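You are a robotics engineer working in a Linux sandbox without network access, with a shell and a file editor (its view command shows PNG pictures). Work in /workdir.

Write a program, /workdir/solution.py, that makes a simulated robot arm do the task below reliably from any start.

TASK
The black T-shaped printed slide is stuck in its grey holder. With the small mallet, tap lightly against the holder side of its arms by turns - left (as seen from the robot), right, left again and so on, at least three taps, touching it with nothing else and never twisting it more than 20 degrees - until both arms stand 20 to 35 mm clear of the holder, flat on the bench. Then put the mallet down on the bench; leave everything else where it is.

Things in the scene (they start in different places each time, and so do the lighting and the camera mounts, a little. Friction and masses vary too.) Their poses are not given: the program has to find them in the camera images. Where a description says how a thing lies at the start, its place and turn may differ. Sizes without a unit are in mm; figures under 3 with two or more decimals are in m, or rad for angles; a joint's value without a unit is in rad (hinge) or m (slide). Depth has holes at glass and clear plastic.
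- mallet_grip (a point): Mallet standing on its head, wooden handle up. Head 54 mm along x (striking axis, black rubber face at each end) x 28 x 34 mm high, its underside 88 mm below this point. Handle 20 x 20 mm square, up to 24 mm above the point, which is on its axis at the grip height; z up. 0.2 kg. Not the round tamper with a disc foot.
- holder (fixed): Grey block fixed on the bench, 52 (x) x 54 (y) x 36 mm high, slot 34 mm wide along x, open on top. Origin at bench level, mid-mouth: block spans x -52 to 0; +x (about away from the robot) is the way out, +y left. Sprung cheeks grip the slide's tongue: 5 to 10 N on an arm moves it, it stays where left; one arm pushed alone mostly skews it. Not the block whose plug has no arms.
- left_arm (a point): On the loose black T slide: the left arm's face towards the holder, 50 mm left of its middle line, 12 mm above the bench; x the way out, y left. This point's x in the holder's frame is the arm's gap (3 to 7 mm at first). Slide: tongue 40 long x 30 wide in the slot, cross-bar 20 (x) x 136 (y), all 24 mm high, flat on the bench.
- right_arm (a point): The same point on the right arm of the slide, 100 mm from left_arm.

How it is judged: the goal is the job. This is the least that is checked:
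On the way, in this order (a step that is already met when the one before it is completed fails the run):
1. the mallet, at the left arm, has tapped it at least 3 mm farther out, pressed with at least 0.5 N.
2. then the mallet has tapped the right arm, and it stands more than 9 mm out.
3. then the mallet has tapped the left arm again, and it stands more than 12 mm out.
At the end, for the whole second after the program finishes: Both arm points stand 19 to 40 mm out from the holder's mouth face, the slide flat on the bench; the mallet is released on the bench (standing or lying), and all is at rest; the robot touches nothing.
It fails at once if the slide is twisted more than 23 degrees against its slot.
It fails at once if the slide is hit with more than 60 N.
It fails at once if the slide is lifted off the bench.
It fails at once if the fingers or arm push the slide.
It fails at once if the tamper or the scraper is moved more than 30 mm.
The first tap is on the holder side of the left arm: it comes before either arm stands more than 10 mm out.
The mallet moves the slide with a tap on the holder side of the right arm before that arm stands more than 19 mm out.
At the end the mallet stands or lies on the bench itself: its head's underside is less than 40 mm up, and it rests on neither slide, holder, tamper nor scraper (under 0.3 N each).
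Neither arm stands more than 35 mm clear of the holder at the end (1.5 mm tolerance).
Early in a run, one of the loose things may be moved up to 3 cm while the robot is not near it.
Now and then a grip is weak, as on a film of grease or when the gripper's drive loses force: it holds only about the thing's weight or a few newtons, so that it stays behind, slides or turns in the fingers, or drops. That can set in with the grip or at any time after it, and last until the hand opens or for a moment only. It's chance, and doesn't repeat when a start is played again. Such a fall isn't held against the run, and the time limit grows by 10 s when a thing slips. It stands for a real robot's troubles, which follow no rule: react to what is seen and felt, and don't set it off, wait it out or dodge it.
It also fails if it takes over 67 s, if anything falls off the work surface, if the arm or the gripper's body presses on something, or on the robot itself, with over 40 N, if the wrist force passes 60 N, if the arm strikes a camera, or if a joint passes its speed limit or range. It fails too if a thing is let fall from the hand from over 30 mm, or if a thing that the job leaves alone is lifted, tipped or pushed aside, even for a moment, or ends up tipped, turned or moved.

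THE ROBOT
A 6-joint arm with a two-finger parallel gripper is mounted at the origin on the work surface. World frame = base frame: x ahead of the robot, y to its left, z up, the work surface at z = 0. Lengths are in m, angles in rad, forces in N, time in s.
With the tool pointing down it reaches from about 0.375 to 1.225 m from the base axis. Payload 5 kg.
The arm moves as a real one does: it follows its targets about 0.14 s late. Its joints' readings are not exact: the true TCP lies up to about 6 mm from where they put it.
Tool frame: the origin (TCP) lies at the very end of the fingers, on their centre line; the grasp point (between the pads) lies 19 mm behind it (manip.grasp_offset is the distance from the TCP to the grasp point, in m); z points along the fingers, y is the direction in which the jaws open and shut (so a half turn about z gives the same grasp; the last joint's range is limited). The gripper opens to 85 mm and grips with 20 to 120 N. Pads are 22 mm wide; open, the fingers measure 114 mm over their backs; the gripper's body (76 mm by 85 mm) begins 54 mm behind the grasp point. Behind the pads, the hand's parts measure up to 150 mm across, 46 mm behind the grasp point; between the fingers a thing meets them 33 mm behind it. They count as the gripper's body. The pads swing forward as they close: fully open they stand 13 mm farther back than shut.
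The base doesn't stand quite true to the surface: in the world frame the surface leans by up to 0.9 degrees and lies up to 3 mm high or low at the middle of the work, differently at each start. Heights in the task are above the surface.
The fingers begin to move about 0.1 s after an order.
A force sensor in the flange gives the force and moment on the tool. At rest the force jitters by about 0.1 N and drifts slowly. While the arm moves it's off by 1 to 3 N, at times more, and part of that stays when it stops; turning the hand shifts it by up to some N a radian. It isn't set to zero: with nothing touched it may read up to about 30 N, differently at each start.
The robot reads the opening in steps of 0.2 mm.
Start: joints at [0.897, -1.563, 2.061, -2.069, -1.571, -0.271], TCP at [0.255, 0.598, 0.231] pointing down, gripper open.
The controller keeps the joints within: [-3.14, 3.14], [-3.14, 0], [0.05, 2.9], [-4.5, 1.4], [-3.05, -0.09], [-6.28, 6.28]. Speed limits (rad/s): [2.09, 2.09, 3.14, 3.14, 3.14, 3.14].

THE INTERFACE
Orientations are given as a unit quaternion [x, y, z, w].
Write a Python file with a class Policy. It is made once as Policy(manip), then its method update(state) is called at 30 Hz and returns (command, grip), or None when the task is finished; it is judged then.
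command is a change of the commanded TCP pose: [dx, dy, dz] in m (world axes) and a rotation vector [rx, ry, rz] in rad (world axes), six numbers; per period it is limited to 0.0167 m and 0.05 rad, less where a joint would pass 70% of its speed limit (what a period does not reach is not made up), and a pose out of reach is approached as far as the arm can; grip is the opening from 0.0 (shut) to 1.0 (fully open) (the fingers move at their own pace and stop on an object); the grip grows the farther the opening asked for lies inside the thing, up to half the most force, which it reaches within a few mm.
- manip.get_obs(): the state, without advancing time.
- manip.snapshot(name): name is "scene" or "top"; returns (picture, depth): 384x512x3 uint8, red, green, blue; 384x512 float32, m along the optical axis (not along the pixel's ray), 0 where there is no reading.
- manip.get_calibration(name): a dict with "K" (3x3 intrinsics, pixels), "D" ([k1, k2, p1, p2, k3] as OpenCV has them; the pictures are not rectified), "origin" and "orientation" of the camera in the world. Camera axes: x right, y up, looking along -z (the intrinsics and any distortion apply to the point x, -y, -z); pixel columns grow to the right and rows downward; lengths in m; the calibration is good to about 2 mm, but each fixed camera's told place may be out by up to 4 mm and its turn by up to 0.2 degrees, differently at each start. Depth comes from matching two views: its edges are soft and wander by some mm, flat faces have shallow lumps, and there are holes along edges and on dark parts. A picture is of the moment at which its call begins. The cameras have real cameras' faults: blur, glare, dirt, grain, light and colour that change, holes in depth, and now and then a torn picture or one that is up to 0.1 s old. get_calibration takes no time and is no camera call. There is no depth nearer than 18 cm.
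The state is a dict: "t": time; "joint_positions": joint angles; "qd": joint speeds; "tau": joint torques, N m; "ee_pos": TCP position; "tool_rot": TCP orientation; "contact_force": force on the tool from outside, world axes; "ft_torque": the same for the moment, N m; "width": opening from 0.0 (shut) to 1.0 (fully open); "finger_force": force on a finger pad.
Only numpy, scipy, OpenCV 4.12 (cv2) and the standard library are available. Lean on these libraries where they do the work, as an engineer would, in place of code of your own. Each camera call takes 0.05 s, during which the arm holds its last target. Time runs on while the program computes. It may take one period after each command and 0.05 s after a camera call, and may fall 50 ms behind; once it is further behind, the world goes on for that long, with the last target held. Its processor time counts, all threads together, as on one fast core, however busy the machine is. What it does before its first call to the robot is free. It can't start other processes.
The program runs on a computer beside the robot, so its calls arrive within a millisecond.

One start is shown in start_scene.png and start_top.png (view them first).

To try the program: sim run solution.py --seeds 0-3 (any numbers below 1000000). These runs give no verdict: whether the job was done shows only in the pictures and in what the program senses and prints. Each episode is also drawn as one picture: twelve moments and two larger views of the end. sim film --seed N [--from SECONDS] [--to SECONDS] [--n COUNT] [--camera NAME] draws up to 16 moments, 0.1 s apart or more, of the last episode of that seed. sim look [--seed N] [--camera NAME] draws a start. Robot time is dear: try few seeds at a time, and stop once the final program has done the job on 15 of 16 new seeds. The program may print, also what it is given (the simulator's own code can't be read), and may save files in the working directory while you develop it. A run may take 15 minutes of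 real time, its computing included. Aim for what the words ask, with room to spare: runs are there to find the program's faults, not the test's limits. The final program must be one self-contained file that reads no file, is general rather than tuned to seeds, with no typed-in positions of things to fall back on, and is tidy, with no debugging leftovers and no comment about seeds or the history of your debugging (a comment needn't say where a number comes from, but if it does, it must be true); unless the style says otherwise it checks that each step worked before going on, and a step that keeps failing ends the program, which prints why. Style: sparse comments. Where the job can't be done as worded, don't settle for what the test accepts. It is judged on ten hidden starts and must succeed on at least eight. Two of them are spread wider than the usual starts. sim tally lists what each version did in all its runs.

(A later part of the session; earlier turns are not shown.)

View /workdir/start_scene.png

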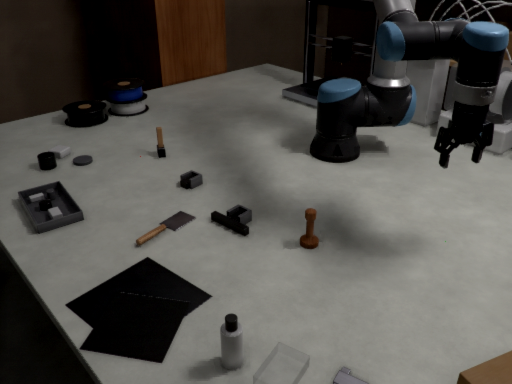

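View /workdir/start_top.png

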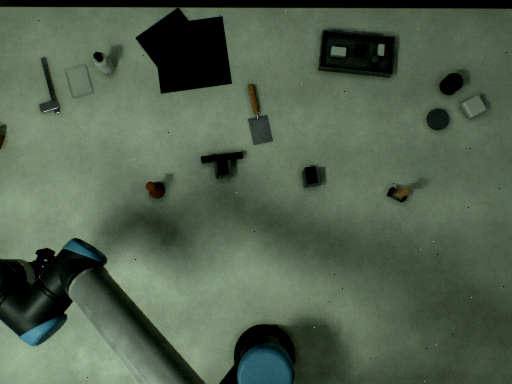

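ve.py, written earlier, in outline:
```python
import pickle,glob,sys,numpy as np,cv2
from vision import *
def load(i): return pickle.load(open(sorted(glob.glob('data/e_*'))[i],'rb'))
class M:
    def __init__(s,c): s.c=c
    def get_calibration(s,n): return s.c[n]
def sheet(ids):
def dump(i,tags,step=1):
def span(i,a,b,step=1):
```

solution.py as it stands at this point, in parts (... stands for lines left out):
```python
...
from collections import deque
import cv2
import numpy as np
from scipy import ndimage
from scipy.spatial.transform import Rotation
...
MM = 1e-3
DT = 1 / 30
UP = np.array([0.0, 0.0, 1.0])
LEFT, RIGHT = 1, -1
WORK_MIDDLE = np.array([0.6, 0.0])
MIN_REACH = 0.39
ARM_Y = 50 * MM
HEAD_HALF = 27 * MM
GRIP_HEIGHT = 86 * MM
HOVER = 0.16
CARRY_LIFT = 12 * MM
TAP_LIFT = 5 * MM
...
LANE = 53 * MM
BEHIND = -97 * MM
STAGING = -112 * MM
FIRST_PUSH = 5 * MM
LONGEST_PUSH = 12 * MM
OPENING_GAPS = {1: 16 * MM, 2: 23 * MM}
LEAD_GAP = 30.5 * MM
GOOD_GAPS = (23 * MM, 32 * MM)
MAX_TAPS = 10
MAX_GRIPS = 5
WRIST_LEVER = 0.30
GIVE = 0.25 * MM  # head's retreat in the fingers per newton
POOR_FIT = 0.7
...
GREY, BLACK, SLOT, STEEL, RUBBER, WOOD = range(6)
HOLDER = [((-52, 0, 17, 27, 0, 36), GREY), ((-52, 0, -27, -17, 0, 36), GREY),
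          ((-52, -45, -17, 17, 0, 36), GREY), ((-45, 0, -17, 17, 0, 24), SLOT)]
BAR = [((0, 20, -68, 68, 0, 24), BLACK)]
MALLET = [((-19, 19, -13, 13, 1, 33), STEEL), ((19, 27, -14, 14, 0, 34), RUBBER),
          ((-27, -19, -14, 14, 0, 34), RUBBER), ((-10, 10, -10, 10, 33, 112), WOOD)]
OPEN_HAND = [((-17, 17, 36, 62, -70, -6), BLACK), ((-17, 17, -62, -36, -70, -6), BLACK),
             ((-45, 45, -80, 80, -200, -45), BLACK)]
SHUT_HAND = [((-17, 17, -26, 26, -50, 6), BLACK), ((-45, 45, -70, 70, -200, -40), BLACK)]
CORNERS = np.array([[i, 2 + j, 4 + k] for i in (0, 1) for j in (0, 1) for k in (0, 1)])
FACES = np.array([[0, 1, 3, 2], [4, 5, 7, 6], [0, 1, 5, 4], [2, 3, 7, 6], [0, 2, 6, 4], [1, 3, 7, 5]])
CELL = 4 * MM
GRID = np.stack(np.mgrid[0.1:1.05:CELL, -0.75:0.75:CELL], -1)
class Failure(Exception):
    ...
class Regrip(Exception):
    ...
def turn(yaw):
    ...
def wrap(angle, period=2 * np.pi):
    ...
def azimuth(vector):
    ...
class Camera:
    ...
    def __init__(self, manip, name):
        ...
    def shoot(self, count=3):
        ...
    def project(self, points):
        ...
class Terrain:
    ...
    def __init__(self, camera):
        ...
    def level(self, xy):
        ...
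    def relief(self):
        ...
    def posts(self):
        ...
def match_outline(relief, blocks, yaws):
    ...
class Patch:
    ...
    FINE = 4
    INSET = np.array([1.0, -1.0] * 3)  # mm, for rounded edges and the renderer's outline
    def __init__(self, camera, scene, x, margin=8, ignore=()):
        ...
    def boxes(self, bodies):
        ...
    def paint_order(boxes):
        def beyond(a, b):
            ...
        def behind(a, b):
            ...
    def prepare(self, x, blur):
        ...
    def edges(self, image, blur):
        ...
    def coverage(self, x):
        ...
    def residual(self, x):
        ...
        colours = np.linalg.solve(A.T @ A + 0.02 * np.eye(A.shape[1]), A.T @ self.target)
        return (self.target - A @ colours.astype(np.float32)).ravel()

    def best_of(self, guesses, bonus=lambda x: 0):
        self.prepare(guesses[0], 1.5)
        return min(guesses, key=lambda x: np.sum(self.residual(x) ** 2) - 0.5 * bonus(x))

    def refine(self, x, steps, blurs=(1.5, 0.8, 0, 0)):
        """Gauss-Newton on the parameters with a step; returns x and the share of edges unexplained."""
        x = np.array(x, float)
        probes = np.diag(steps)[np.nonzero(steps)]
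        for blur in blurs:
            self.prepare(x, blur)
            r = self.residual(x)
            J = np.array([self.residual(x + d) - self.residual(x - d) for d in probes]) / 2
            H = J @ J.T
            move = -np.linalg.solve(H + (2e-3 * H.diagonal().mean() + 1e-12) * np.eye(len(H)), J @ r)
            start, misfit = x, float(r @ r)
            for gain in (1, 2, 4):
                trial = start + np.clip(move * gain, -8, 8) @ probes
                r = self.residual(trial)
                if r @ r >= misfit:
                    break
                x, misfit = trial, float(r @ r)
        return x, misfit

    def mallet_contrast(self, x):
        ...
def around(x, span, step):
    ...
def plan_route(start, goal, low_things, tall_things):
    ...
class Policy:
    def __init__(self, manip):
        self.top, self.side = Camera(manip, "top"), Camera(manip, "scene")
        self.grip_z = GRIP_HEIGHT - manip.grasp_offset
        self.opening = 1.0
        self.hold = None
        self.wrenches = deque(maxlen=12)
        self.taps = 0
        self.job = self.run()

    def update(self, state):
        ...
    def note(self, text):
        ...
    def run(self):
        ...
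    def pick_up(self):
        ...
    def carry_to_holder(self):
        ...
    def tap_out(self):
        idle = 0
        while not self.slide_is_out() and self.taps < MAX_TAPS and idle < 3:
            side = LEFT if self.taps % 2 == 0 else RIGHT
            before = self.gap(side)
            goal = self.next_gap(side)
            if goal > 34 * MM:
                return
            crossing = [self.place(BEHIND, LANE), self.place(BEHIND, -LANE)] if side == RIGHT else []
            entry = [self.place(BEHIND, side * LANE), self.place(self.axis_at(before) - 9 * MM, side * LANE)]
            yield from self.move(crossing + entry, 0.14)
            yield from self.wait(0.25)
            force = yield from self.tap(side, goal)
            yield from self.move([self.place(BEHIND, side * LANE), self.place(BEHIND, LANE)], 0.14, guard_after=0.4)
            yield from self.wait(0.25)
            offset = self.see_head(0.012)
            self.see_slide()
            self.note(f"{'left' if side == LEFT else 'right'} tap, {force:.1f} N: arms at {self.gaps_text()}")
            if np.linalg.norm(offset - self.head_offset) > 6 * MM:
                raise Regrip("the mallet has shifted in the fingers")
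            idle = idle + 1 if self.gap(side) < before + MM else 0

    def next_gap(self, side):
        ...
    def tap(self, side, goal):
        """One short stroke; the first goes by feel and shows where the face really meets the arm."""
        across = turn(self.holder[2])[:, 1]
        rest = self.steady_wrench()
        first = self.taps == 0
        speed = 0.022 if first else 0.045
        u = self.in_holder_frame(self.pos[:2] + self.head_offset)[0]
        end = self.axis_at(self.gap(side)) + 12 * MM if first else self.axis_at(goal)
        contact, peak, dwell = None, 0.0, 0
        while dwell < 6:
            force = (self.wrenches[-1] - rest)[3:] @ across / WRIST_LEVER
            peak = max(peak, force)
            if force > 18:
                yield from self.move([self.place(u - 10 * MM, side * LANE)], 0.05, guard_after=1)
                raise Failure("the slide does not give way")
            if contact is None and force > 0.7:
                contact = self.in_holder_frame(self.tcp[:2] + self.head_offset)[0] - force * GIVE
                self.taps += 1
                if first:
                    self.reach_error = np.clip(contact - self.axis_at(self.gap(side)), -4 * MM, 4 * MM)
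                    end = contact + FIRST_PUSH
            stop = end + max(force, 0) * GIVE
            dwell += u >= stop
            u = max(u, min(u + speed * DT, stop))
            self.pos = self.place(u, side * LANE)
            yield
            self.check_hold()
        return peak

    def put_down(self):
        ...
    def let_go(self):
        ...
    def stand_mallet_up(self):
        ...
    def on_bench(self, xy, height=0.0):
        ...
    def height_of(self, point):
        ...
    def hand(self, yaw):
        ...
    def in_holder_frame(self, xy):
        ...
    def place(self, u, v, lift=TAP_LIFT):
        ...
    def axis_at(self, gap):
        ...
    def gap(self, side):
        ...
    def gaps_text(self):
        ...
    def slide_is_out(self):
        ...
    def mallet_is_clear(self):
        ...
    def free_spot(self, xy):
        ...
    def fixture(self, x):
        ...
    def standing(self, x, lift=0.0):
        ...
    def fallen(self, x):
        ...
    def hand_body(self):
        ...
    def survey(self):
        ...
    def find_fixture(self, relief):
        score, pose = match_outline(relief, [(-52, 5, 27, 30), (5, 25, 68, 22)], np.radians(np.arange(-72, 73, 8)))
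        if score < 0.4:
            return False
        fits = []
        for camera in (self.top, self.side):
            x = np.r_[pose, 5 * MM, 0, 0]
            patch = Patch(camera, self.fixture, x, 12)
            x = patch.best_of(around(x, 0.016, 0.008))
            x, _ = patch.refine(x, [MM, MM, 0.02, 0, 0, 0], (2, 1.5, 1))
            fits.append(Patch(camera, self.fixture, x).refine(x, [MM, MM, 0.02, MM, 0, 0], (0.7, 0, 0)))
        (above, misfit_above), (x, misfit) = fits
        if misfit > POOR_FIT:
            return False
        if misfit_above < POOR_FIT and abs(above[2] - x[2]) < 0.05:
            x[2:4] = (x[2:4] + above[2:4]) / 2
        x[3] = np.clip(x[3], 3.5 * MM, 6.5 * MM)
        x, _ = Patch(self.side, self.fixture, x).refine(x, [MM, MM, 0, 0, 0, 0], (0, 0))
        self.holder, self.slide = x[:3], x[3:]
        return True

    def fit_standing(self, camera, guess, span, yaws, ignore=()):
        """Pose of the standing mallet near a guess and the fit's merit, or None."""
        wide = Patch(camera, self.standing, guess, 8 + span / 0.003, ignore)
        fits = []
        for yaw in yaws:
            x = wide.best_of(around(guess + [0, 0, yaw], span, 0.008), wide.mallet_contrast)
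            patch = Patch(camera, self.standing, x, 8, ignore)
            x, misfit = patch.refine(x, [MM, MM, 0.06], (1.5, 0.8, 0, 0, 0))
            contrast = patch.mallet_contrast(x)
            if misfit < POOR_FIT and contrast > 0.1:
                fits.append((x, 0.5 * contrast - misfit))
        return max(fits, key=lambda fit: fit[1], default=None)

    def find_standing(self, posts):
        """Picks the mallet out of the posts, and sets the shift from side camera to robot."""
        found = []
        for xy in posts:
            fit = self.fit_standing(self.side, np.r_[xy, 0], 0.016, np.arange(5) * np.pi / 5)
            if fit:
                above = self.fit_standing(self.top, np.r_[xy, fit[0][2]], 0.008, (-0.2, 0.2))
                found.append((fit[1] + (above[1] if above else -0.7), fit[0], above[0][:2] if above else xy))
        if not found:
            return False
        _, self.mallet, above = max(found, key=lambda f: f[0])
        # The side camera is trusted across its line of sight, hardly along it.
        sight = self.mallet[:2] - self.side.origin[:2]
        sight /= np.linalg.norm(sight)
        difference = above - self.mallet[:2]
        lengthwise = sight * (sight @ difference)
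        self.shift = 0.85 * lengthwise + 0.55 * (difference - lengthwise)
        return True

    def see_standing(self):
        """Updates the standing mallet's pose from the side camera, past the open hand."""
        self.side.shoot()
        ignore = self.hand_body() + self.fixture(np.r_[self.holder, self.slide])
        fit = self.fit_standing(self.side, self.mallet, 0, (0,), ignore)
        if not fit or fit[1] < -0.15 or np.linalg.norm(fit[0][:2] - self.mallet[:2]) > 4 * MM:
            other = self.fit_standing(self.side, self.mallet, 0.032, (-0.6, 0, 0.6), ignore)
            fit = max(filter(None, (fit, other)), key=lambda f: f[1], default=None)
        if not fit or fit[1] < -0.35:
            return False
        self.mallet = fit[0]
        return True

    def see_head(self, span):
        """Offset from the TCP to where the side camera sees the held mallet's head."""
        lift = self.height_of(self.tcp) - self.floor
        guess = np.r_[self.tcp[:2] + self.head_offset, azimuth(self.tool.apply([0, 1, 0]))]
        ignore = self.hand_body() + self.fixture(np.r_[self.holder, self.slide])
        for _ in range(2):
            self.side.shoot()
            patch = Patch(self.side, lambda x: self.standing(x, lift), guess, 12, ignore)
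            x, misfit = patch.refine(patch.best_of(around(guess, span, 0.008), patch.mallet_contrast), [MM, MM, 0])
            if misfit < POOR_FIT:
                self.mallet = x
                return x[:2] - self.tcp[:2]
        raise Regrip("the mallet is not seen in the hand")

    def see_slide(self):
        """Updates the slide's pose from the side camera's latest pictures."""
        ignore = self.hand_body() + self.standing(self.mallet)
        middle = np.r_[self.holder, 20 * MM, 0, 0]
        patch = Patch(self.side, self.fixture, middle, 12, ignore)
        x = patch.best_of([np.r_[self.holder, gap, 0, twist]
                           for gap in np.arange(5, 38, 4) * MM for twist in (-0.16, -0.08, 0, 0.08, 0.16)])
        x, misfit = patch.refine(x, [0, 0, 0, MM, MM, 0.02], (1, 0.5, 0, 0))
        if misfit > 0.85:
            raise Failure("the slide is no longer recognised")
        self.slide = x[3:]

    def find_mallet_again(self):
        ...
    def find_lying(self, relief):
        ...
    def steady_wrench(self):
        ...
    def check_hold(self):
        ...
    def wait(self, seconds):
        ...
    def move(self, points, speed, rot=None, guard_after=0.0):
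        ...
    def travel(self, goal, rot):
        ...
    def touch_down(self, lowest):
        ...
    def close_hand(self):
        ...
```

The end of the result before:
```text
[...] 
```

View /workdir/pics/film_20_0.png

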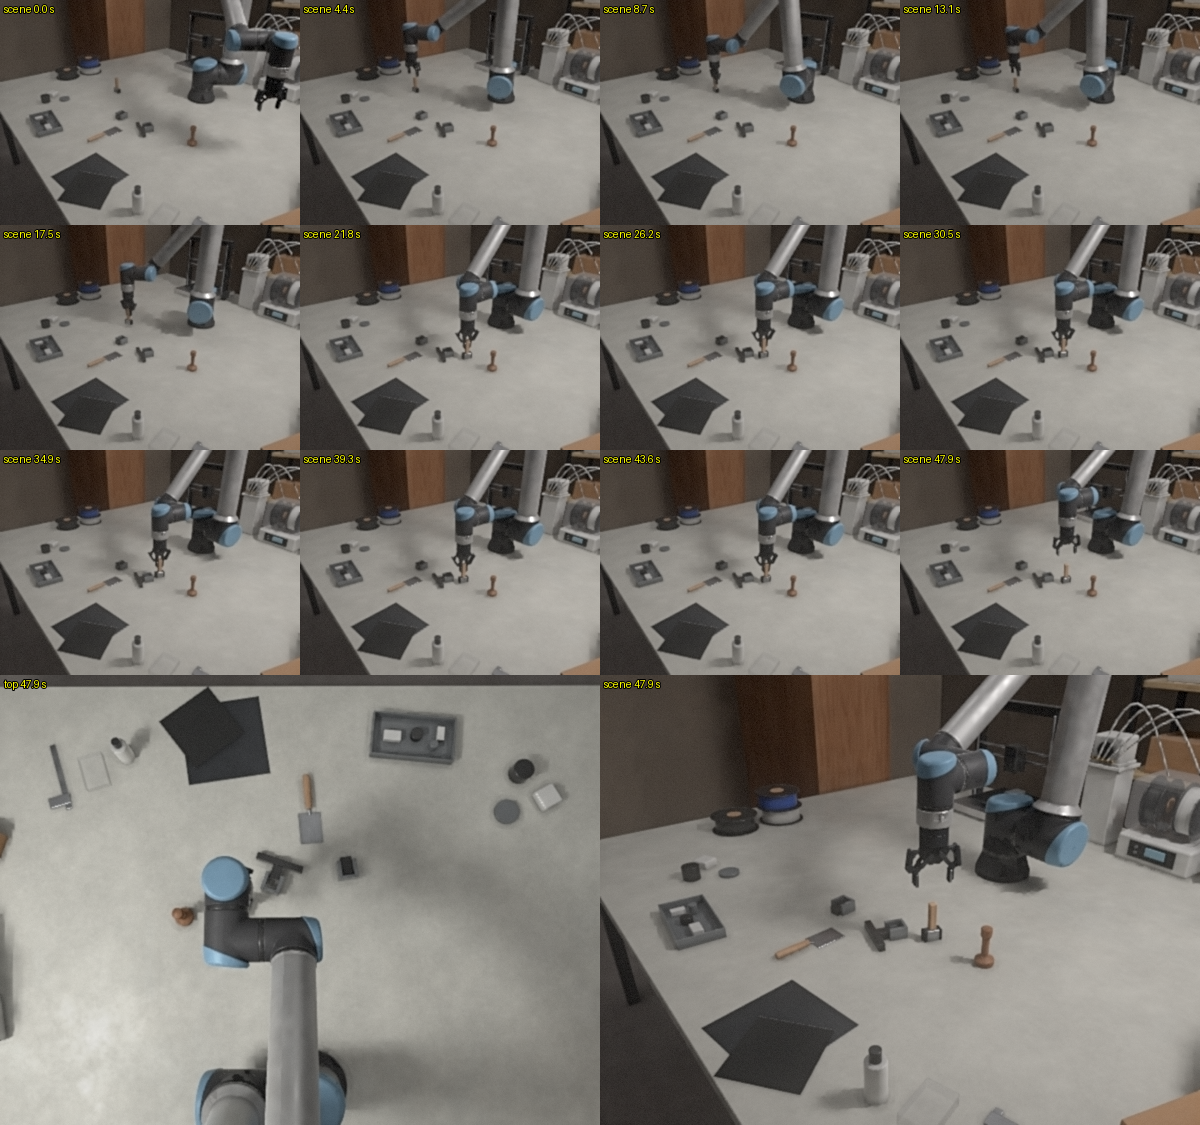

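```bash
cd /workdir; cat >> devtail.py <<'E'
    def run(s):
        yield from super().run()
        if not CHECK: return
        yield from s.travel(s.on_bench(0.55*turn(azimuth(s.pos)-0.8)[:2,0],0.22),s.rot)
        s.top.shoot(4); x=np.r_[s.holder[:2]+s.shift,s.holder[2],s.slide]
        p=Patch(s.top,s.fixture,x,12); x=p.best_of(around(x,.012,.004)); x,c=p.refine(x,[MM,MM,0,MM,MM,.02],(1.5,1,.5,0,0))
        print('TOP gaps %.1f %.1f fit %.2f'%(1e3*(x[3]-.05*x[5]),1e3*(x[3]+.05*x[5]),c))
CHECK=True
E
cat solution.py devtail.py > dev.py; sim run dev.py --seeds 2-7
```

```text
seed 2: ran (38.88 s, 1.64 s of it while the program computed)
  peaks (forces smoothed over 0.04 s; joint_speed as a share of its limit): {'wrist_N': 12.96, 'joint_speed': 0.35}
  printed:
    holder [ 0.6303  0.191  -0.286 ] 0.0056 mallet [0.4199 0.4663 1.8132] shift [-0.0018 -0.0053]
     15.0 s  left tap, 4.2 N: arms at 9.5 and 9.2 mm
     19.7 s  right tap, 4.0 N: arms at 14.2 and 15.5 mm
     23.0 s  left tap, 3.9 N: arms at 22.7 and 17.6 mm
     27.9 s  right tap, 3.5 N: arms at 18.8 and 29.2 mm
     31.3 s  left tap, 1.3 N: arms at 25.2 and 26.7 mm
     35.0 s  done: arms at 25.2 and 26.7 mm
    TOP gaps 24.9 26.2 fit 0.58
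    fits s- s-0.09 t-0.31 s-0.04 s-0.04 S(17.5) s-0.05 S(0.6) H0.22(0.6) H0.37(0.4) H0.21(3.1) [tap->11.1 e1.6 f-0.2] H0.28(0.3) L0.24 [tap->16.4 e1.6 f-0.2] H0.27(1.0) L0.25 [tap->23.2 e1.6 f-0.2] H0.27(1.0) L0.27 [tap->29.7 e1.6 f-0.2] H0.27(0.6) L0.23 [tap->25.7 e1.6 f-0.2] H0.27(0.8) L0.23 s-0.01 S(1.4) L0.20
    data/e_1799221554800.pkl
seed 3: ran (52.83 s, 1.42 s of it while the program computed)
  peaks (forces smoothed over 0.04 s; joint_speed as a share of its limit): {'wrist_N': 21.44, 'joint_speed': 0.33}
  printed:
    holder [ 0.5689 -0.053   0.0576] 0.0035 mallet [ 0.5287 -0.3897  0.4444] shift [-0.0015 -0.0034]
     17.7 s  gripping anew: a knock was felt
     33.9 s  right tap, 4.3 N: arms at 14.6 and 14.8 mm
     37.2 s  left tap, 3.7 N: arms at 21.9 and 16.6 mm
     42.1 s  right tap, 3.6 N: arms at 19.3 and 28.4 mm
     45.5 s  left tap, 1.1 N: arms at 24.4 and 25.8 mm
     49.2 s  done: arms at 24.5 and 25.8 mm
    TOP gaps 29.5 30.8 fit 0.63
    fits s0.17 t0.12 s- s0.16 s0.20 S(22.2) s0.20 S(0.7) H0.10(1.1) H0.15(0.3) H0.28(0.3) [tap->9.1 e-2.1 f-0.7] s0.09 S(1.8) L0.09 s0.08 S(0.2) s0.09 S(0.1) H0.33(0.5) H0.36(0.2) H0.28(1.6) [tap->16.2 e-2.1 f-0.4] H0.28(1.1) L0.12 [tap->23.3 e-2.1 f-0.4] H0.33(2.8) L0.13 [tap->28.6 e-2.1 f-0.4] H0.28(0.3) L0.14 [tap->25.4 e-2.1 f-0.4] H0.30(1.2) L0.13 s0.06 S(0.1) L0.12
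    data/e_1799221569793.pkl
seed 4: ran (39.5 s, 1.5 s of it while the program computed)
  peaks (forces smoothed over 0.04 s; joint_speed as a share of its limit): {'wrist_N': 19.37, 'joint_speed': 0.39}
  printed:
    holder [ 0.5861  0.0834 -0.2924] 0.0058 mallet [0.4319 0.358  1.3978] shift [0.0042 0.0031]
     15.3 s  left tap, 4.2 N: arms at 10.0 and 9.9 mm
     20.1 s  right tap, 3.8 N: arms at 14.6 and 15.0 mm
     23.3 s  left tap, 3.8 N: arms at 23.5 and 19.2 mm
     28.3 s  right tap, 3.4 N: arms at 18.1 and 30.1 mm
     32.1 s  left tap, 1.4 N: arms at 26.1 and 27.4 mm
     35.8 s  done: arms at 26.1 and 27.4 mm
    TOP gaps 26.6 27.6 fit 0.58
    fits s- s0.11 t0.13 s0.10 S(0.4) s- s0.07 S(20.0) H0.15(3.1) H0.17(0.4) H0.30(5.4) [tap->11.2 e-1.3 f-0.4] H0.29(1.2) L0.30 [tap->16.4 e-1.3 f-0.4] H0.29(1.5) L0.31 [tap->23.2 e-1.3 f-0.4] H0.31(1.9) L0.30 [tap->30.6 e-1.3 f-0.4] H0.30(2.1) L0.30 [tap->26.1 e-1.3 f-0.4] H0.29(3.1) L0.29 s-0.05 S(0.9) L0.27
    data/e_1799221560392.pkl
seed 5: ran (48.21 s, 1.18 s of it while the program computed)
  peaks (forces smoothed over 0.04 s; joint_speed as a share of its limit): {'wrist_N': 13.76, 'joint_speed': 0.34}
  printed:
    holder [ 0.6009 -0.2075 -0.1526] 0.0065 mallet [ 0.4943 -0.4304  1.73  ] shift [-0.0012  0.0039]
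      9.1 s  gripping anew: the grip has given way
     24.2 s  left tap, 3.8 N: arms at 11.4 and 11.4 mm
     29.1 s  right tap, 3.7 N: arms at 13.0 and 13.3 mm
     32.3 s  left tap, 3.7 N: arms at 23.2 and 18.7 mm
     37.2 s  right tap, 3.2 N: arms at 17.1 and 29.8 mm
     40.9 s  left tap, 2.0 N: arms at 25.4 and 26.4 mm
     44.5 s  done: arms at 25.5 and 26.4 mm
    TOP gaps 24.1 24.6 fit 0.38
    fits s0.16 t0.08 s- s- s0.15 S(28.6) s0.10 S(1.0) H0.14(1.6) s0.16 S(2.2) L0.25 s0.16 S(0.5) s0.10 S(0.6) H0.13(1.9) H0.15(3.0) H0.25(3.7) [tap->12.3 e-0.3 f-0.6] H0.29(3.2) L0.34 [tap->16.4 e-0.3 f-0.6] H0.27(1.6) L0.34 [tap->23.2 e-0.3 f-0.6] H0.29(0.4) L0.39 [tap->30.7 e-0.3 f-0.6] H0.28(1.1) L0.36 [tap->25.7 e-0.3 f-0.6] H0.29(0.1) L0.37 s-0.00 S(1.4) L0.30
    data/e_1799221567933.pkl
seed 6: ran (37.41 s, 1.07 s of it while the program computed)
  peaks (forces smoothed over 0.04 s; joint_speed as a share of its limit): {'wrist_N': 17.89, 'joint_speed': 0.4}
  printed:
    holder [ 0.5547  0.1538 -0.0878] 0.0038 mallet [0.4054 0.3623 2.0286] shift [-0.0023 -0.0008]
     13.9 s  left tap, 3.4 N: arms at 7.6 and 8.9 mm
     18.6 s  right tap, 3.3 N: arms at 15.5 and 16.0 mm
     21.8 s  left tap, 3.3 N: arms at 22.6 and 18.0 mm
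     26.7 s  right tap, 2.9 N: arms at 17.6 and 30.9 mm
     30.1 s  left tap, 1.0 N: arms at 26.5 and 27.0 mm
     33.8 s  done: arms at 26.0 and 26.8 mm
    TOP gaps 23.0 23.3 fit 0.50
    fits s- s0.01 t-0.04 s0.03 S(0.2) s-0.00 S(1.6) H0.18(2.1) H0.16(2.2) H0.18(6.8) [tap->9.1 e-2.1 f-0.7] H0.18(0.3) L0.24 [tap->16.1 e-2.1 f-0.7] H0.18(0.3) L0.24 [tap->23.1 e-2.1 f-0.7] H0.18(1.0) L0.25 [tap->29.9 e-2.1 f-0.7] H0.18(1.2) L0.23 [tap->26.4 e-2.1 f-0.7] H0.18(0.6) L0.27 s0.03 S(0.9) L0.27
    data/e_1799221595476.pkl
seed 7: ran (40.62 s, 1.28 s of it while the program computed)
  peaks (forces smoothed over 0.04 s; joint_speed as a share of its limit): {'wrist_N': 11.21, 'joint_speed': 0.33}
  printed:
    holder [ 0.6172 -0.222  -0.1895] 0.0052 mallet [ 0.461  -0.3754  1.9519] shift [0.0052 0.0025]
     17.0 s  left tap, 4.3 N: arms at 9.5 and 9.9 mm
     21.6 s  right tap, 4.0 N: arms at 15.3 and 15.9 mm
     24.7 s  left tap, 3.6 N: arms at 23.6 and 18.4 mm
     29.7 s  right tap, 3.4 N: arms at 19.9 and 31.3 mm
     33.2 s  left tap, 2.1 N: arms at 27.9 and 27.7 mm
     36.9 s  done: arms at 28.1 and 28.0 mm
    TOP gaps 31.1 30.9 fit 0.65
    fits s- s0.17 t-0.04 s0.17 s0.17 S(15.9) s0.16 S(1.8) H0.16(2.1) H0.24(0.2) H0.23(3.0) [tap->10.6 e-1.5 f-0.9] H0.23(4.1) L0.18 [tap->16.3 e-1.5 f-0.9] H0.23(2.1) L0.18 [tap->23.2 e-1.5 f-0.9] H0.23(4.2) L0.16 [tap->30.5 e-1.5 f-0.9] H0.23(2.0) L0.16 [tap->27.7 e-1.5 f-0.9] H0.23(3.2) L0.15 s0.14 S(2.9) L0.16
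    data/e_1799221599418.pkl
seed 2 drawn, picture: /workdir/pics/film_26_2.png
seed 3 drawn, picture: /workdir/pics/film_26_3.png
seed 4 drawn, picture: /workdir/pics/film_26_4.png
seed 5 drawn, picture: /workdir/pics/film_26_5.png
seed 6 drawn, picture: /workdir/pics/film_26_6.png
seed 7 drawn, picture: /workdir/pics/film_26_7.png
6 run
```

```bash
cd /workdir; cat > t5.py <<'E'
from ve import load,M,span
import solution as S,numpy as np,glob,time,sys
from scipy.spatial.transform import Rotation
MM=1e-3
def mk(i):
    log,pics,info=load(i); m=M(info['cal']); m.grasp_offset=.0187; p=S.Policy(m)
    for k in('holder','slide','slope','shift'): setattr(p,k,info[k])
    return p,pics
def run(blurs,step,v=False):
  o=[]
  for i in range(-8,0):
    p,pics=mk(i); H=[q for q in pics if q[0]=='head'][-5:]; r=[]
    for _,fr,_,_,st in H:
        p.side.frames=fr; p.tcp=st['ee_pos']; p.tool=Rotation.from_quat(st['tool_rot']); p.hold=1
        guess=np.r_[p.tcp[:2]-p.shift,p.holder[2]]
        ignore=p.hand_body()+p.fixture(np.r_[p.holder,p.slide])
        patch=S.Patch(p.side,lambda x:p.standing(x,.005),guess,12,ignore)
        x,c=patch.refine(patch.best_of(S.around(guess+np.r_[np.random.uniform(-.004,.004,2),0],.012,.008),patch.mallet_contrast),[step,step,0],blurs)
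        r.append(np.r_[(x[:2]-p.tcp[:2])@S.turn(p.holder[2])[:2,:2]*1e3,c])
    r=np.array(r); o.append(np.r_[r[:,:2].std(0),r[:,2].mean()])
    if v: print(r.T.round(2))
  print(blurs,step,np.mean(o,0),np.max(o,0))
run((1.5,.8,0,0),MM,True)
for b in ((1.5,1.5,.8,.8,0,0),(1.5,1,.7,.7,.7,.7)):
  for s in (MM,2*MM): run(b,s)
E
OMP_NUM_THREADS=1 python3 t5.py; python3 -c "
from ve import *
span(-3,16.8,17.8,2)"
```

```text
[[-9.12 -9.07 -9.02 -8.95 -9.04]
 [-3.87 -3.9  -3.69 -3.49 -4.09]
 [ 0.29  0.29  0.29  0.28  0.28]]
[[11.4   9.71  9.38 11.13  9.47]
 [ 7.09  4.97  4.74  6.91  4.72]
 [ 0.26  0.21  0.17  0.2   0.16]]
[[2.15 1.97 2.02 2.44 2.46]
 [8.81 8.54 8.17 9.16 9.41]
 [0.28 0.27 0.27 0.28 0.28]]
[[-5.91 -5.66 -6.   -5.98 -6.05]
 [-3.52 -2.74 -3.66 -4.69 -4.06]
 [ 0.29  0.31  0.29  0.29  0.28]]
[[1.94 1.97 1.4  1.49 1.81]
 [2.25 2.46 1.88 1.6  1.61]
 [0.29 0.29 0.29 0.29 0.29]]
[[ 0.6   0.49  0.32  0.53 -0.06]
 [ 3.46  3.26  4.22  3.36  2.82]
 [ 0.27  0.27  0.29  0.27  0.27]]
[[-2.51 -2.31 -2.33 -2.62 -2.63]
 [ 0.55  1.1   1.12  0.74  0.71]
 [ 0.17  0.18  0.18  0.18  0.18]]
[[-7.25 -6.46 -7.01 -6.77 -7.27]
 [ 1.76  3.21  2.98  2.86  1.69]
 [ 0.24  0.23  0.23  0.23  0.23]]
(1.5, 0.8, 0, 0) 0.001 [0.2725 0.5036 0.2543] [0.8664 1.078  0.2935]
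(1.5, 1.5, 0.8, 0.8, 0, 0) 0.001 [0.3087 0.5642 0.2552] [0.5807 1.1957 0.2959]
(1.5, 1.5, 0.8, 0.8, 0, 0) 0.002 [0.1845 0.3151 0.2534] [0.3508 0.548  0.2908]
(1.5, 1, 0.7, 0.7, 0.7, 0.7) 0.001 [0.3133 0.5532 0.1847] [0.7489 1.3823 0.2667]
(1.5, 1, 0.7, 0.7, 0.7, 0.7) 0.002 [0.1841 0.4376 0.1844] [0.3037 1.4216 0.2692]
16.82 run/tap_out/tap/tap [544.9  -4.6  70.5] [0.9 0.  0.3] [-5.21 -1.99 -2.16] [-0.716  1.292 -0.006] 19.6 61.3
16.88 run/tap_out/tap/tap [545.1  -4.6  70.5] [0.7 0.  0.3] [-5.29 -1.83 -2.31] [-0.702  1.328 -0.01 ] 19.6 61.3
16.95 run/tap_out/tap/tap [545.2  -4.6  70.5] [0.6 0.  0.4] [-5.37 -1.61 -1.98] [-0.709  1.326 -0.004] 19.6 61.3
17.02 run/tap_out/tap/tap [545.3  -4.6  70.5] [0.6 0.  0.4] [-5.31 -1.74 -1.81] [-0.728  1.356 -0.005] 19.6 61.3
17.08 run/tap_out/tap/tap [545.3  -4.6  70.5] [0.6 0.  0.3] [-5.26 -1.7  -1.91] [-0.755  1.376 -0.027] 19.6 61.3
17.15 run/tap_out/tap/tap [545.3  -4.5  70.5] [0.5 0.  0.4] [-5.29 -2.01 -1.84] [-0.752  1.379 -0.007] 19.6 61.4
17.22 run/tap_out/tap/tap [545.4  -4.6  70.5] [0.5 0.  0.3] [-5.18 -1.8  -1.97] [-0.767  1.343 -0.014] 19.6 61.4
17.28 run/tap_out/move [545.4  -4.6  70.5] [0.2 0.  0.3] [-5.3  -1.99 -2.13] [-0.773  1.377 -0.011] 19.6 61.4
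17.35 run/tap_out/move [545.3  -4.6  70.5] [-1.5 -0.1  0.3] [-4.58 -1.73 -2.38] [-0.732  1.212 -0.015] 19.6 61.4
17.42 run/tap_out/move [545.   -4.6  70.5] [-5.8 -0.3  0.2] [-3.23 -0.98 -3.05] [-0.467  0.808 -0.001] 19.6 61.3
17.48 run/tap_out/move [543.6  -4.6  70.5] [-11.6  -0.7   0.1] [-0.89  0.65 -3.3 ] [0.101 0.259 0.022] 19.6 60.9
17.55 run/tap_out/move [540.   -4.8  70.6] [-16.9  -1.   -0.1] [ 0.3   0.25 -2.55] [-0.004 -0.129 -0.009] 19.6 61.2
17.62 run/tap_out/move [534.1  -5.3  70.6] [-20.1  -1.1  -0.2] [ 0.3   0.75 -2.2 ] [-0.004 -0.096 -0.015] 19.6 61.2
17.68 run/let_go/wait [526.4  -5.7  70.5] [1.8 0.6 0.5] [ 0.73  0.43 -1.86] [-0.008 -0.026 -0.005] 19.6 61.2
17.75 run/let_go/wait [519.1  -5.9  70.3] [9.1 0.8 0.7] [-6.6  -0.49 -2.25] [-0.105  1.104 -0.01 ] 19.6 61.1
```

```bash
cd /workdir; python3 - <<'E'
s=open('solution.py').read()
def rep(a,b):
    global s
    assert a in s,a
    s=s.replace(a,b)
rep('''            crossing = [self.place(BEHIND, LANE), self.place(BEHIND, -LANE)] if side == RIGHT else []
            entry = [self.place(BEHIND, side * LANE), self.place(self.axis_at(before) - 9 * MM, side * LANE)]
            yield from self.move(crossing + entry, 0.14)
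''','''            yield from self.move([self.place(BEHIND, LANE), self.place(BEHIND, side * LANE)], 0.14)
            yield from self.move([self.place(self.axis_at(before) - 9 * MM, side * LANE)], 0.09)
''')
rep("0.14, guard_after=0.4)","0.14, guard_after=0.7)")
rep('''            stop = end + max(force, 0) * GIVE
            dwell += u >= stop
            u = max(u, min(u + speed * DT, stop))
''','''            stop = end + max(force, 0) * GIVE
            if dwell or u >= stop:
                dwell += 1
            u = max(u, min(u + speed * DT, stop))
''')
rep("patch.mallet_contrast), [MM, MM, 0])","patch.mallet_contrast), [2 * MM, 2 * MM, 0])")
rep("blurs=(1.5, 0.8, 0, 0)):","blurs=(1.5, 1.5, 0.8, 0.8, 0, 0)):")
rep("patch.refine(x, [MM, MM, 0.06], (1.5, 0.8, 0, 0, 0))","patch.refine(x, [2 * MM, 2 * MM, 0.08])")
rep("patch.refine(x, [0, 0, 0, MM, MM, 0.02], (1, 0.5, 0, 0))","patch.refine(x, [0, 0, 0, 1.5 * MM, 1.5 * MM, 0.03])")
rep("[MM, MM, 0.02, 0, 0, 0], (2, 1.5, 1))","[2 * MM, 2 * MM, 0.03, 0, 0, 0], (2, 1.5, 1))")
rep("refine(x, [MM, MM, 0.02, MM, 0, 0], (0.7, 0, 0)))","refine(x, [1.5 * MM, 1.5 * MM, 0.03, 1.5 * MM, 0, 0]))")
rep("refine(x, [MM, MM, 0, 0, 0, 0], (0, 0))","refine(x, [1.5 * MM, 1.5 * MM, 0, 0, 0, 0], (0, 0))")
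rep('''        self.holder, self.slide = x[:3], x[3:]
''','''        self.holder, self.slide = x[:3], x[3:]
        self.add_tie(x[:2], above[:2] if misfit_above < POOR_FIT else pose[:2])
''')
a=s.index("        # The side camera is trusted across"); b=s.index("    def see_standing")
s=s[:a]+'''        self.add_tie(self.mallet[:2], above)
        return True

    def add_tie(self, seen, above):
        """Weighs a place seen by both cameras; the side one is hardly trusted along its line of sight."""
        sight = seen - self.side.origin[:2]
        sight /= np.linalg.norm(sight)
        lengthwise = sight * (sight @ (above - seen))
        self.ties.append(np.r_[seen, 0.85 * lengthwise + 0.55 * (above - seen - lengthwise)])

    @property
    def shift(self):
        """From the side camera's coordinates to the robot's, where the mallet is."""
        ties = np.array(self.ties)
        weights = 1 / (np.linalg.norm(ties[:, :2] - self.mallet[:2], axis=1) + 0.02)
        return weights @ ties[:, 2:] / weights.sum()

'''+s[b:]
rep('''"""Picks the mallet out of the posts, and sets the shift from side camera to robot."""''','''"""Picks the mallet out of the posts."""''')
rep("        self.taps = 0\n","        self.ties = []\n        self.taps = 0\n")
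open('solution.py','w').write(s)
s=open('devtail.py').read()
a=s.index("        s.top.shoot(4)")
s=s[:a]+'''        s.top.frames=s.pics[0][3]; x=np.r_[s.holder[:2]+s.shift,s.holder[2],.005,0,0]
        p=Patch(s.top,s.fixture,x,12); x=p.best_of(around(x,.012,.004)); x,c0=p.refine(x,[.002,.002,.03,0,0,0])
        bar=lambda x:s.fixture(x)[1:]
        x,c0=Patch(s.top,bar,x,5,[]).refine(x,[0,0,0,.0015,.0015,.03],(.8,.8,0,0)); x0=x.copy()
        s.top.shoot(4); x[3]+=s.slide[0]-.005; x[5]+=s.slide[2]
        x,c=Patch(s.top,bar,x,5).refine(x,[0,0,0,.0015,.0015,.03],(.8,.8,0,0)); d=x-x0
        print('TOP moved %.1f %.1f fit %.2f %.2f'%(1e3*(d[3]-.05*d[5]),1e3*(d[3]+.05*d[5]),c0,c))
CHECK=True
'''
open('devtail.py','w').write(s)
E
cat > topple.py <<'E'
_Dev=Policy
class Policy(_Dev):
    once=True
    def carry_to_holder(s):
        if not s.once: return (yield from super().carry_to_holder())
        s.once=False
        rng=np.random.default_rng(int(abs(s.holder[1])*200)); yaw=rng.uniform(-1.5,1.5); sg=rng.choice([-1,1])
        yield from s.move([s.on_bench(s.pos[:2]*[.95,.8]-[.02,0],s.floor+.02)],.2,s.hand(yaw))
        yield from s.move([s.pos-[0,0,.025]],.2,s.rot*Rotation.from_rotvec([0,sg*.9,0]))
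        s.hold=None; s.opening=1.0
        yield from s.wait(.6); yield from s.move([s.pos+[0,0,.08]],.3,s.rot*Rotation.from_rotvec([0,-sg*.9,0]))
        raise Regrip('toppled by the harness')
E
cat solution.py devtail.py topple.py > dev.py; sim run dev.py --seeds 6-7
```

```text
seed 6: ran (38.83 s, 1.6 s of it while the program computed)
  peaks (forces smoothed over 0.04 s; joint_speed as a share of its limit): {'wrist_N': 4.11, 'joint_speed': 0.58}
  printed:
    holder [ 0.5546  0.1539 -0.0855] 0.0038 mallet [0.4052 0.3623 2.03  ] shift [-0.002  -0.0006]
      8.5 s  gripping anew: a knock was felt
     17.1 s  gripping anew: the fingers closed to 0 mm with 0 N
     23.2 s  gripping anew: the fingers closed to 0 mm with 0 N
     29.3 s  gripping anew: the fingers closed to 0 mm with 0 N
     35.3 s  gripping anew: the fingers closed to 0 mm with 0 N
    Stopped: the mallet could not be kept in the hand
    fits s- s0.02 t-0.05 s0.03 S(0.1) s0.00 S(0.3) H0.17(1.8) H0.17(1.0) s-0.04 s-0.03 S(6.1) L0.26 s-0.04 S(1.4) s0.03 S(2.8) s-0.04 S(2.9) L0.18 s-0.03 S(0.1) s0.01 S(2.4) s-0.04 S(1.4) L0.20 s-0.04 S(3.3) s0.03 S(3.1) s-0.00 S(0.7) L0.19 s-0.02 S(1.2) s0.02 S(0.6) s-0.03 S(1.1) L0.19
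    data/e_1799221718997.pkl
seed 7: stopped at 67.00 s: out of time (67.0 s, 3.12 s of it while the program computed)
  peaks (forces smoothed over 0.04 s; joint_speed as a share of its limit): {'wrist_N': 9.29, 'joint_speed': 0.57}
  printed:
    holder [ 0.6169 -0.2221 -0.19  ] 0.0055 mallet [ 0.4621 -0.374   1.9779] shift [0.0045 0.0012]
     13.4 s  gripping anew: toppled by the harness
    lying True [ 0.4292 -0.2823  3.5343  0.014 ] [0.4  0.69 0.79 0.76]
     35.0 s  gripping anew: the grip has given way
     50.1 s  left tap, 4.2 N: arms at 9.8 and 10.1 mm
     55.3 s  right tap, 3.9 N: arms at 15.3 and 15.9 mm
     58.7 s  left tap, 3.7 N: arms at 23.7 and 20.2 mm
     64.2 s  right tap, 3.3 N: arms at 17.4 and 31.0 mm
seed 6 drawn, picture: /workdir/pics/film_28_6.png
seed 7 drawn, picture: /workdir/pics/film_28_7.png
2 run
```

View /workdir/pics/film_28_6.png

```bash
cd /workdir; sim film --seed 7 --from 13 --to 36 --n 16;  python3 -c "
from ve import *
span(-1,7.6,9,2); times(-1); span(-1,16,17.2,2)"
```

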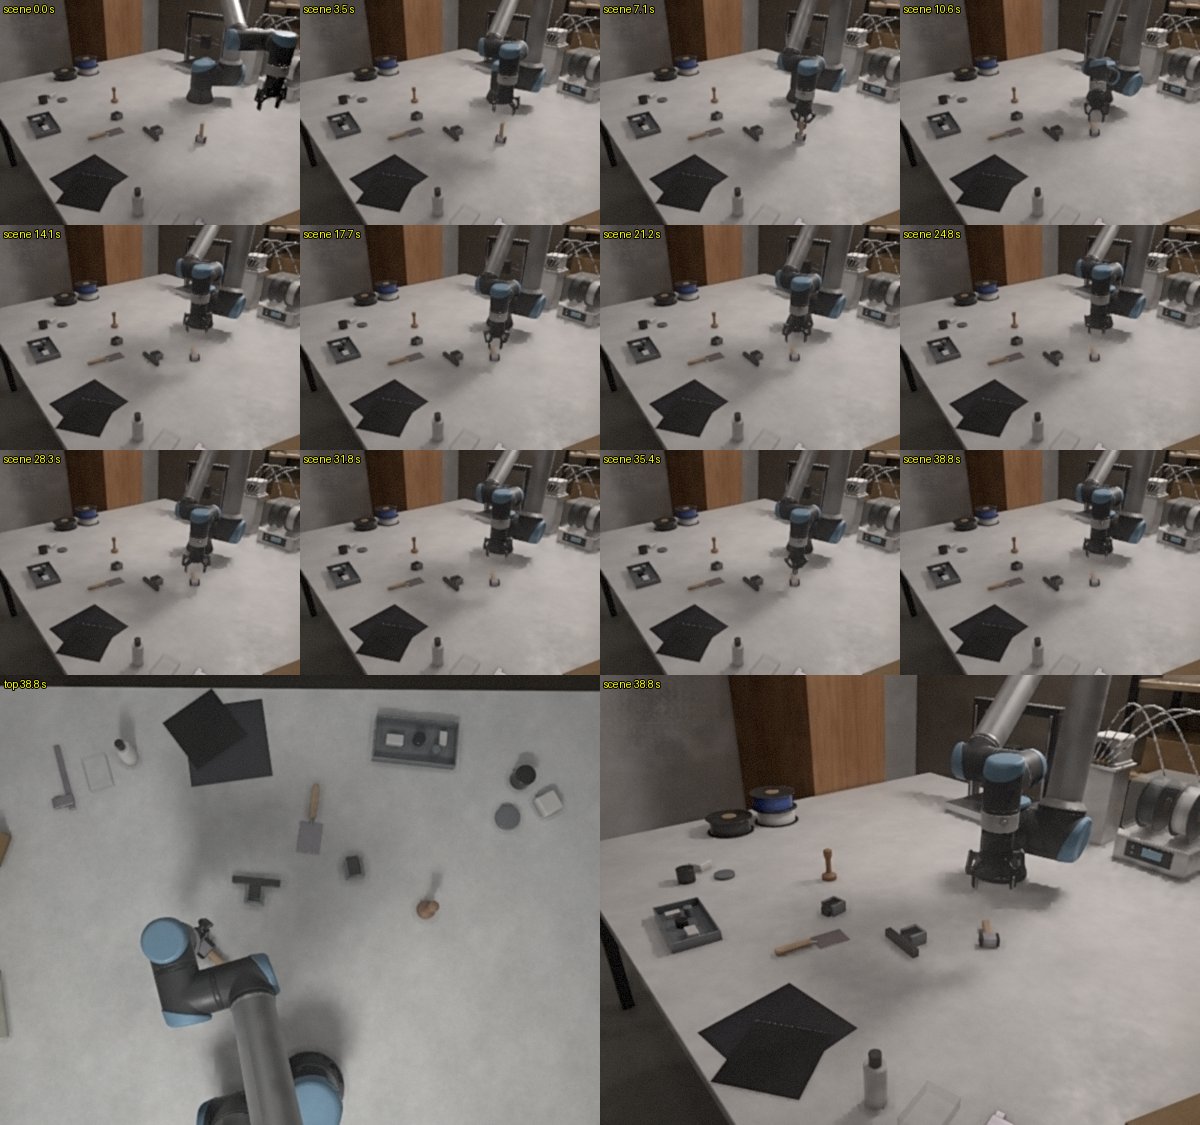

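```text
picture: /workdir/pics/part_1_7.png
7.64 run/carry_to_holder/move [365.2 294.1  89.4] [-2.5 -4.8  0.7] [ 1.53 -1.67 -2.71] [-0.182  0.037 -0.084] 19.1 60.0
7.71 run/carry_to_holder/move [363.7 291.3  89.8] [-1.  -2.   0.1] [ 1.14 -0.66 -1.59] [-0.123  0.014 -0.078] 19.1 60.0
7.78 run/carry_to_holder/move [363.  290.1  89.9] [-0.3 -0.7 -0.9] [ 1.68 -0.87 -1.86] [-0.081 -0.028 -0.069] 19.1 60.0
7.84 run/carry_to_holder/move [362.8 289.6  89.8] [-0.1 -0.3 -2.4] [ 1.81  0.06 -1.74] [ 0.    -0.085 -0.09 ] 19.1 60.0
7.91 run/carry_to_holder/move [363.1 289.6  89.2] [-0.4 -0.2 -3.6] [ 2.2  -0.18 -1.13] [-0.02  -0.081 -0.081] 19.1 60.0
7.97 run/carry_to_holder/move [363.2 289.6  87.8] [-0.5 -0.2 -4. ] [ 1.74 -0.54 -1.03] [-0.134  0.033 -0.06 ] 19.1 60.0
8.04 run/carry_to_holder/move [363.1 289.6  86. ] [-0.4 -0.2 -3.9] [ 1.8  -0.96 -0.95] [-0.278  0.173 -0.068] 19.1 60.0
8.11 run/carry_to_holder/move [363.  289.5  84. ] [-0.3 -0.1 -3.7] [ 1.57 -0.94 -0.25] [-0.417  0.294 -0.023] 19.1 60.0
8.18 run/carry_to_holder/move [363.  289.4  82.1] [-0.3 -0.1 -3.6] [ 2.22 -0.86  0.19] [-0.526  0.407 -0.014] 19.1 60.0
8.24 run/carry_to_holder/move [363.1 289.4  80.1] [-0.4 -0.1 -3.4] [ 2.12 -0.28 -0.48] [-0.626  0.525  0.004] 19.1 60.0
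8.31 run/carry_to_holder/move [363.2 289.4  78.2] [-0.5 -0.1 -3.2] [ 1.66 -1.27  0.34] [-0.749  0.634  0.01 ] 19.1 60.0
8.38 run/carry_to_holder/move [363.3 289.4  76.2] [-0.6 -0.1 -3.1] [ 1.02 -0.93  0.97] [-0.872  0.733  0.037] 19.1 60.0
8.44 run/carry_to_holder/move [363.5 289.4  74.2] [-0.8 -0.  -2.9] [ 1.48 -0.74  1.12] [-0.982  0.851  0.044] 19.1 60.0
8.51 run/let_go/wait [364.1 289.9  72.5] [-1.8 -0.9 -0. ] [-0.83 -2.13  0.01] [-1.393  1.308  0.107] 19.1 60.0
8.57 run/let_go/wait [368.2 293.1  73.1] [-5.9 -4.1 -0.7] [ 0.09 -1.58 -0.25] [-1.297  1.165  0.07 ] 19.1 60.0
8.64 run/let_go/wait [371.8 295.4  73.9] [-9.5 -6.4 -1.5] [ 0.41 -1.75  0.27] [-1.281  1.142  0.078] 19.1 60.1
8.71 run/let_go/touch_down/wait [374.  296.6  74.9] [-11.7  -7.6  -2.5] [ 2.19 -0.71  2.47] [-1.104  0.89   0.039] 19.1 60.0
8.78 run/let_go/touch_down/wait [375.  297.4  76.2] [-12.7  -8.4  -3.8] [ 1.69 -0.86  1.99] [-1.066  0.919  0.047] 19.1 60.0
8.84 run/let_go/touch_down/wait [375.2 297.8  76.7] [-12.9  -8.8  -4.3] [ 1.3  -0.98  1.26] [-1.09   0.973  0.061] 19.1 60.1
8.91 run/let_go/touch_down [375.2 297.8  76.8] [-12.9  -8.8  -4.6] [ 1.13 -1.34  1.04] [-1.11   0.994  0.063] 19.1 60.1
8.97 run/let_go/touch_down [375.2 297.9  76.8] [-12.9  -8.9  -5.1] [ 1.2  -1.02  0.95] [-1.114  1.003  0.054] 19.1 60.1
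0.0 run/pick_up/travel/move; 2.5 run/pick_up/travel/wait; 2.8 run/pick_up/wait; 3.1 run/pick_up/move; 4.3 run/pick_up/wait; 4.6 run/pick_up/move; 4.9 run/pick_up/wait; 5.1 run/pick_up/close_hand; 5.6 run/pick_up/close_hand/wait; 5.8 run/pick_up/move; 6.4 run/pick_up/wait; 6.7 run/carry_to_holder/move; 8.5 run/let_go/wait; 8.7 run/let_go/touch_down/wait; 8.9 run/let_go/touch_down; 9.8 run/let_go/wait; 10.3 run/let_go/move; 11.3 run/let_go/wait; 11.6 run/pick_up/travel/move; 13.0 run/pick_up/travel/wait; 13.3 run/pick_up/travel/move; 13.7 run/pick_up/wait; 14.0 run/pick_up/move; 15.5 run/pick_up/wait; 15.7 run/pick_up/move; 16.1 run/pick_up/wait; 16.2 run/pick_up/close_hand; 16.9 run/pick_up/close_hand/wait; 17.1 run/let_go/wait; 17.8 run/let_go/move; 18.7 run/let_go/wait; 19.0 run/pick_up/travel/move; 19.5 run/pick_up/travel/wait; 19.8 run/pick_up/wait; 20.1 run/pick_up/move; 21.5 run/pick_up/wait; 21.8 run/pick_up/move; 22.2 run/pick_up/wait; 22.3 run/pick_up/close_hand; 23.0 run/pick_up/close_hand/wait; 23.2 run/let_go/wait; 23.9 run/let_go/move; 24.8 run/let_go/wait; 25.1 run/pick_up/travel/move; 25.5 run/pick_up/travel/wait; 25.8 run/pick_up/wait; 26.1 run/pick_up/move; 27.6 run/pick_up/wait; 27.9 run/pick_up/move; 28.3 run/pick_up/wait; 28.4 run/pick_up/close_hand; 29.1 run/pick_up/close_hand/wait; 29.3 run/let_go/wait; 30.0 run/let_go/move; 30.9 run/let_go/wait; 31.2 run/pick_up/travel/move; 31.7 run/pick_up/travel/wait; 32.0 run/pick_up/wait; 32.2 run/pick_up/move; 33.7 run/pick_up/wait; 34.0 run/pick_up/move; 34.4 run/pick_up/wait; 34.5 run/pick_up/close_hand; 35.1 run/pick_up/close_hand/wait; 35.3 run/let_go/wait; 36.0 run/let_go/move; 37.0 run/let_go/wait; 37.3 ; 16.04 run/pick_up/move [382.2 297.2  69.9] [-1.9 -1.1  0. ] [ 0.82 -0.46  0.74] [-0.026 -0.06  -0.065] 84.9 0.0
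16.11 run/pick_up/wait [381.5 296.8  69.9] [-1.3 -0.7  0. ] [ 0.84 -0.35  0.87] [-0.047 -0.047 -0.072] 84.9 0.0
16.18 run/pick_up/wait [380.7 296.4  69.9] [-0.5 -0.3  0. ] [ 0.78 -0.74  0.61] [-0.055 -0.037 -0.064] 84.9 0.0
16.24 run/pick_up/close_hand [380.4 296.2  69.9] [-0.2 -0.1  0. ] [ 0.79 -0.75  0.43] [-0.054 -0.06  -0.066] 84.9 0.0
16.31 run/pick_up/close_hand [380.2 296.1  69.9] [-0.  0.  0.] [ 0.96 -0.64  0.33] [-0.052 -0.043 -0.074] 84.9 0.0
16.38 run/pick_up/close_hand [380.2 296.   69.9] [-0.  0. -0.] [ 1.01 -0.56  0.32] [-0.05  -0.055 -0.071] 81.6 0.0
16.44 run/pick_up/close_hand [380.2 296.   69.9] [ 0.  0. -0.] [ 1.01 -0.63  0.44] [-0.045 -0.046 -0.06 ] 72.9 0.0
16.51 run/pick_up/close_hand [380.2 296.   69.9] [0. 0. 0.] [ 1.09 -0.73  0.36] [-0.036 -0.043 -0.071] 63.7 0.0
16.57 run/pick_up/close_hand [380.2 296.   69.9] [0.  0.1 0. ] [ 1.16 -0.54  0.43] [-0.04  -0.051 -0.075] 53.8 0.0
16.64 run/pick_up/close_hand [380.2 296.   69.9] [0.  0.1 0. ] [ 1.11 -0.61  0.37] [-0.054 -0.06  -0.075] 43.6 0.0
16.71 run/pick_up/close_hand [380.2 296.   69.9] [ 0.   0.1 -0. ] [ 1.31 -0.85  0.42] [-0.035 -0.047 -0.081] 33.3 0.0
16.77 run/pick_up/close_hand [380.2 296.   69.9] [0. 0. 0.] [ 1.16 -0.6   0.32] [-0.044 -0.04  -0.072] 22.9 0.0
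16.84 run/pick_up/close_hand [380.2 296.   69.9] [ 0.  0. -0.] [ 1.35 -0.72  0.45] [-0.044 -0.047 -0.071] 12.3 0.0
16.91 run/pick_up/close_hand/wait [380.2 296.   69.9] [0.  0.1 0. ] [ 1.35 -0.54  0.19] [-0.038 -0.048 -0.075] 2.1 0.0
16.98 run/pick_up/close_hand/wait [380.1 296.   69.9] [0. 0. 0.] [ 0.99 -0.74  0.26] [-0.036 -0.05  -0.065] 0.0 0.0
17.04 run/pick_up/close_hand/wait [380.2 296.   69.9] [0.  0.1 0. ] [ 1.06 -0.65  0.36] [-0.037 -0.041 -0.077] 0.0 0.0
17.11 run/let_go/wait [380.2 296.   69.9] [0.  0.1 0. ] [ 1.23 -0.57  0.32] [-0.035 -0.044 -0.075] 0.0 0.0
17.18 run/let_go/wait [380.2 296.   69.9] [0. 0. 0.] [ 1.23 -0.53  0.11] [-0.045 -0.048 -0.071] 0.0 0.0
```

View /workdir/pics/part_1_7.png

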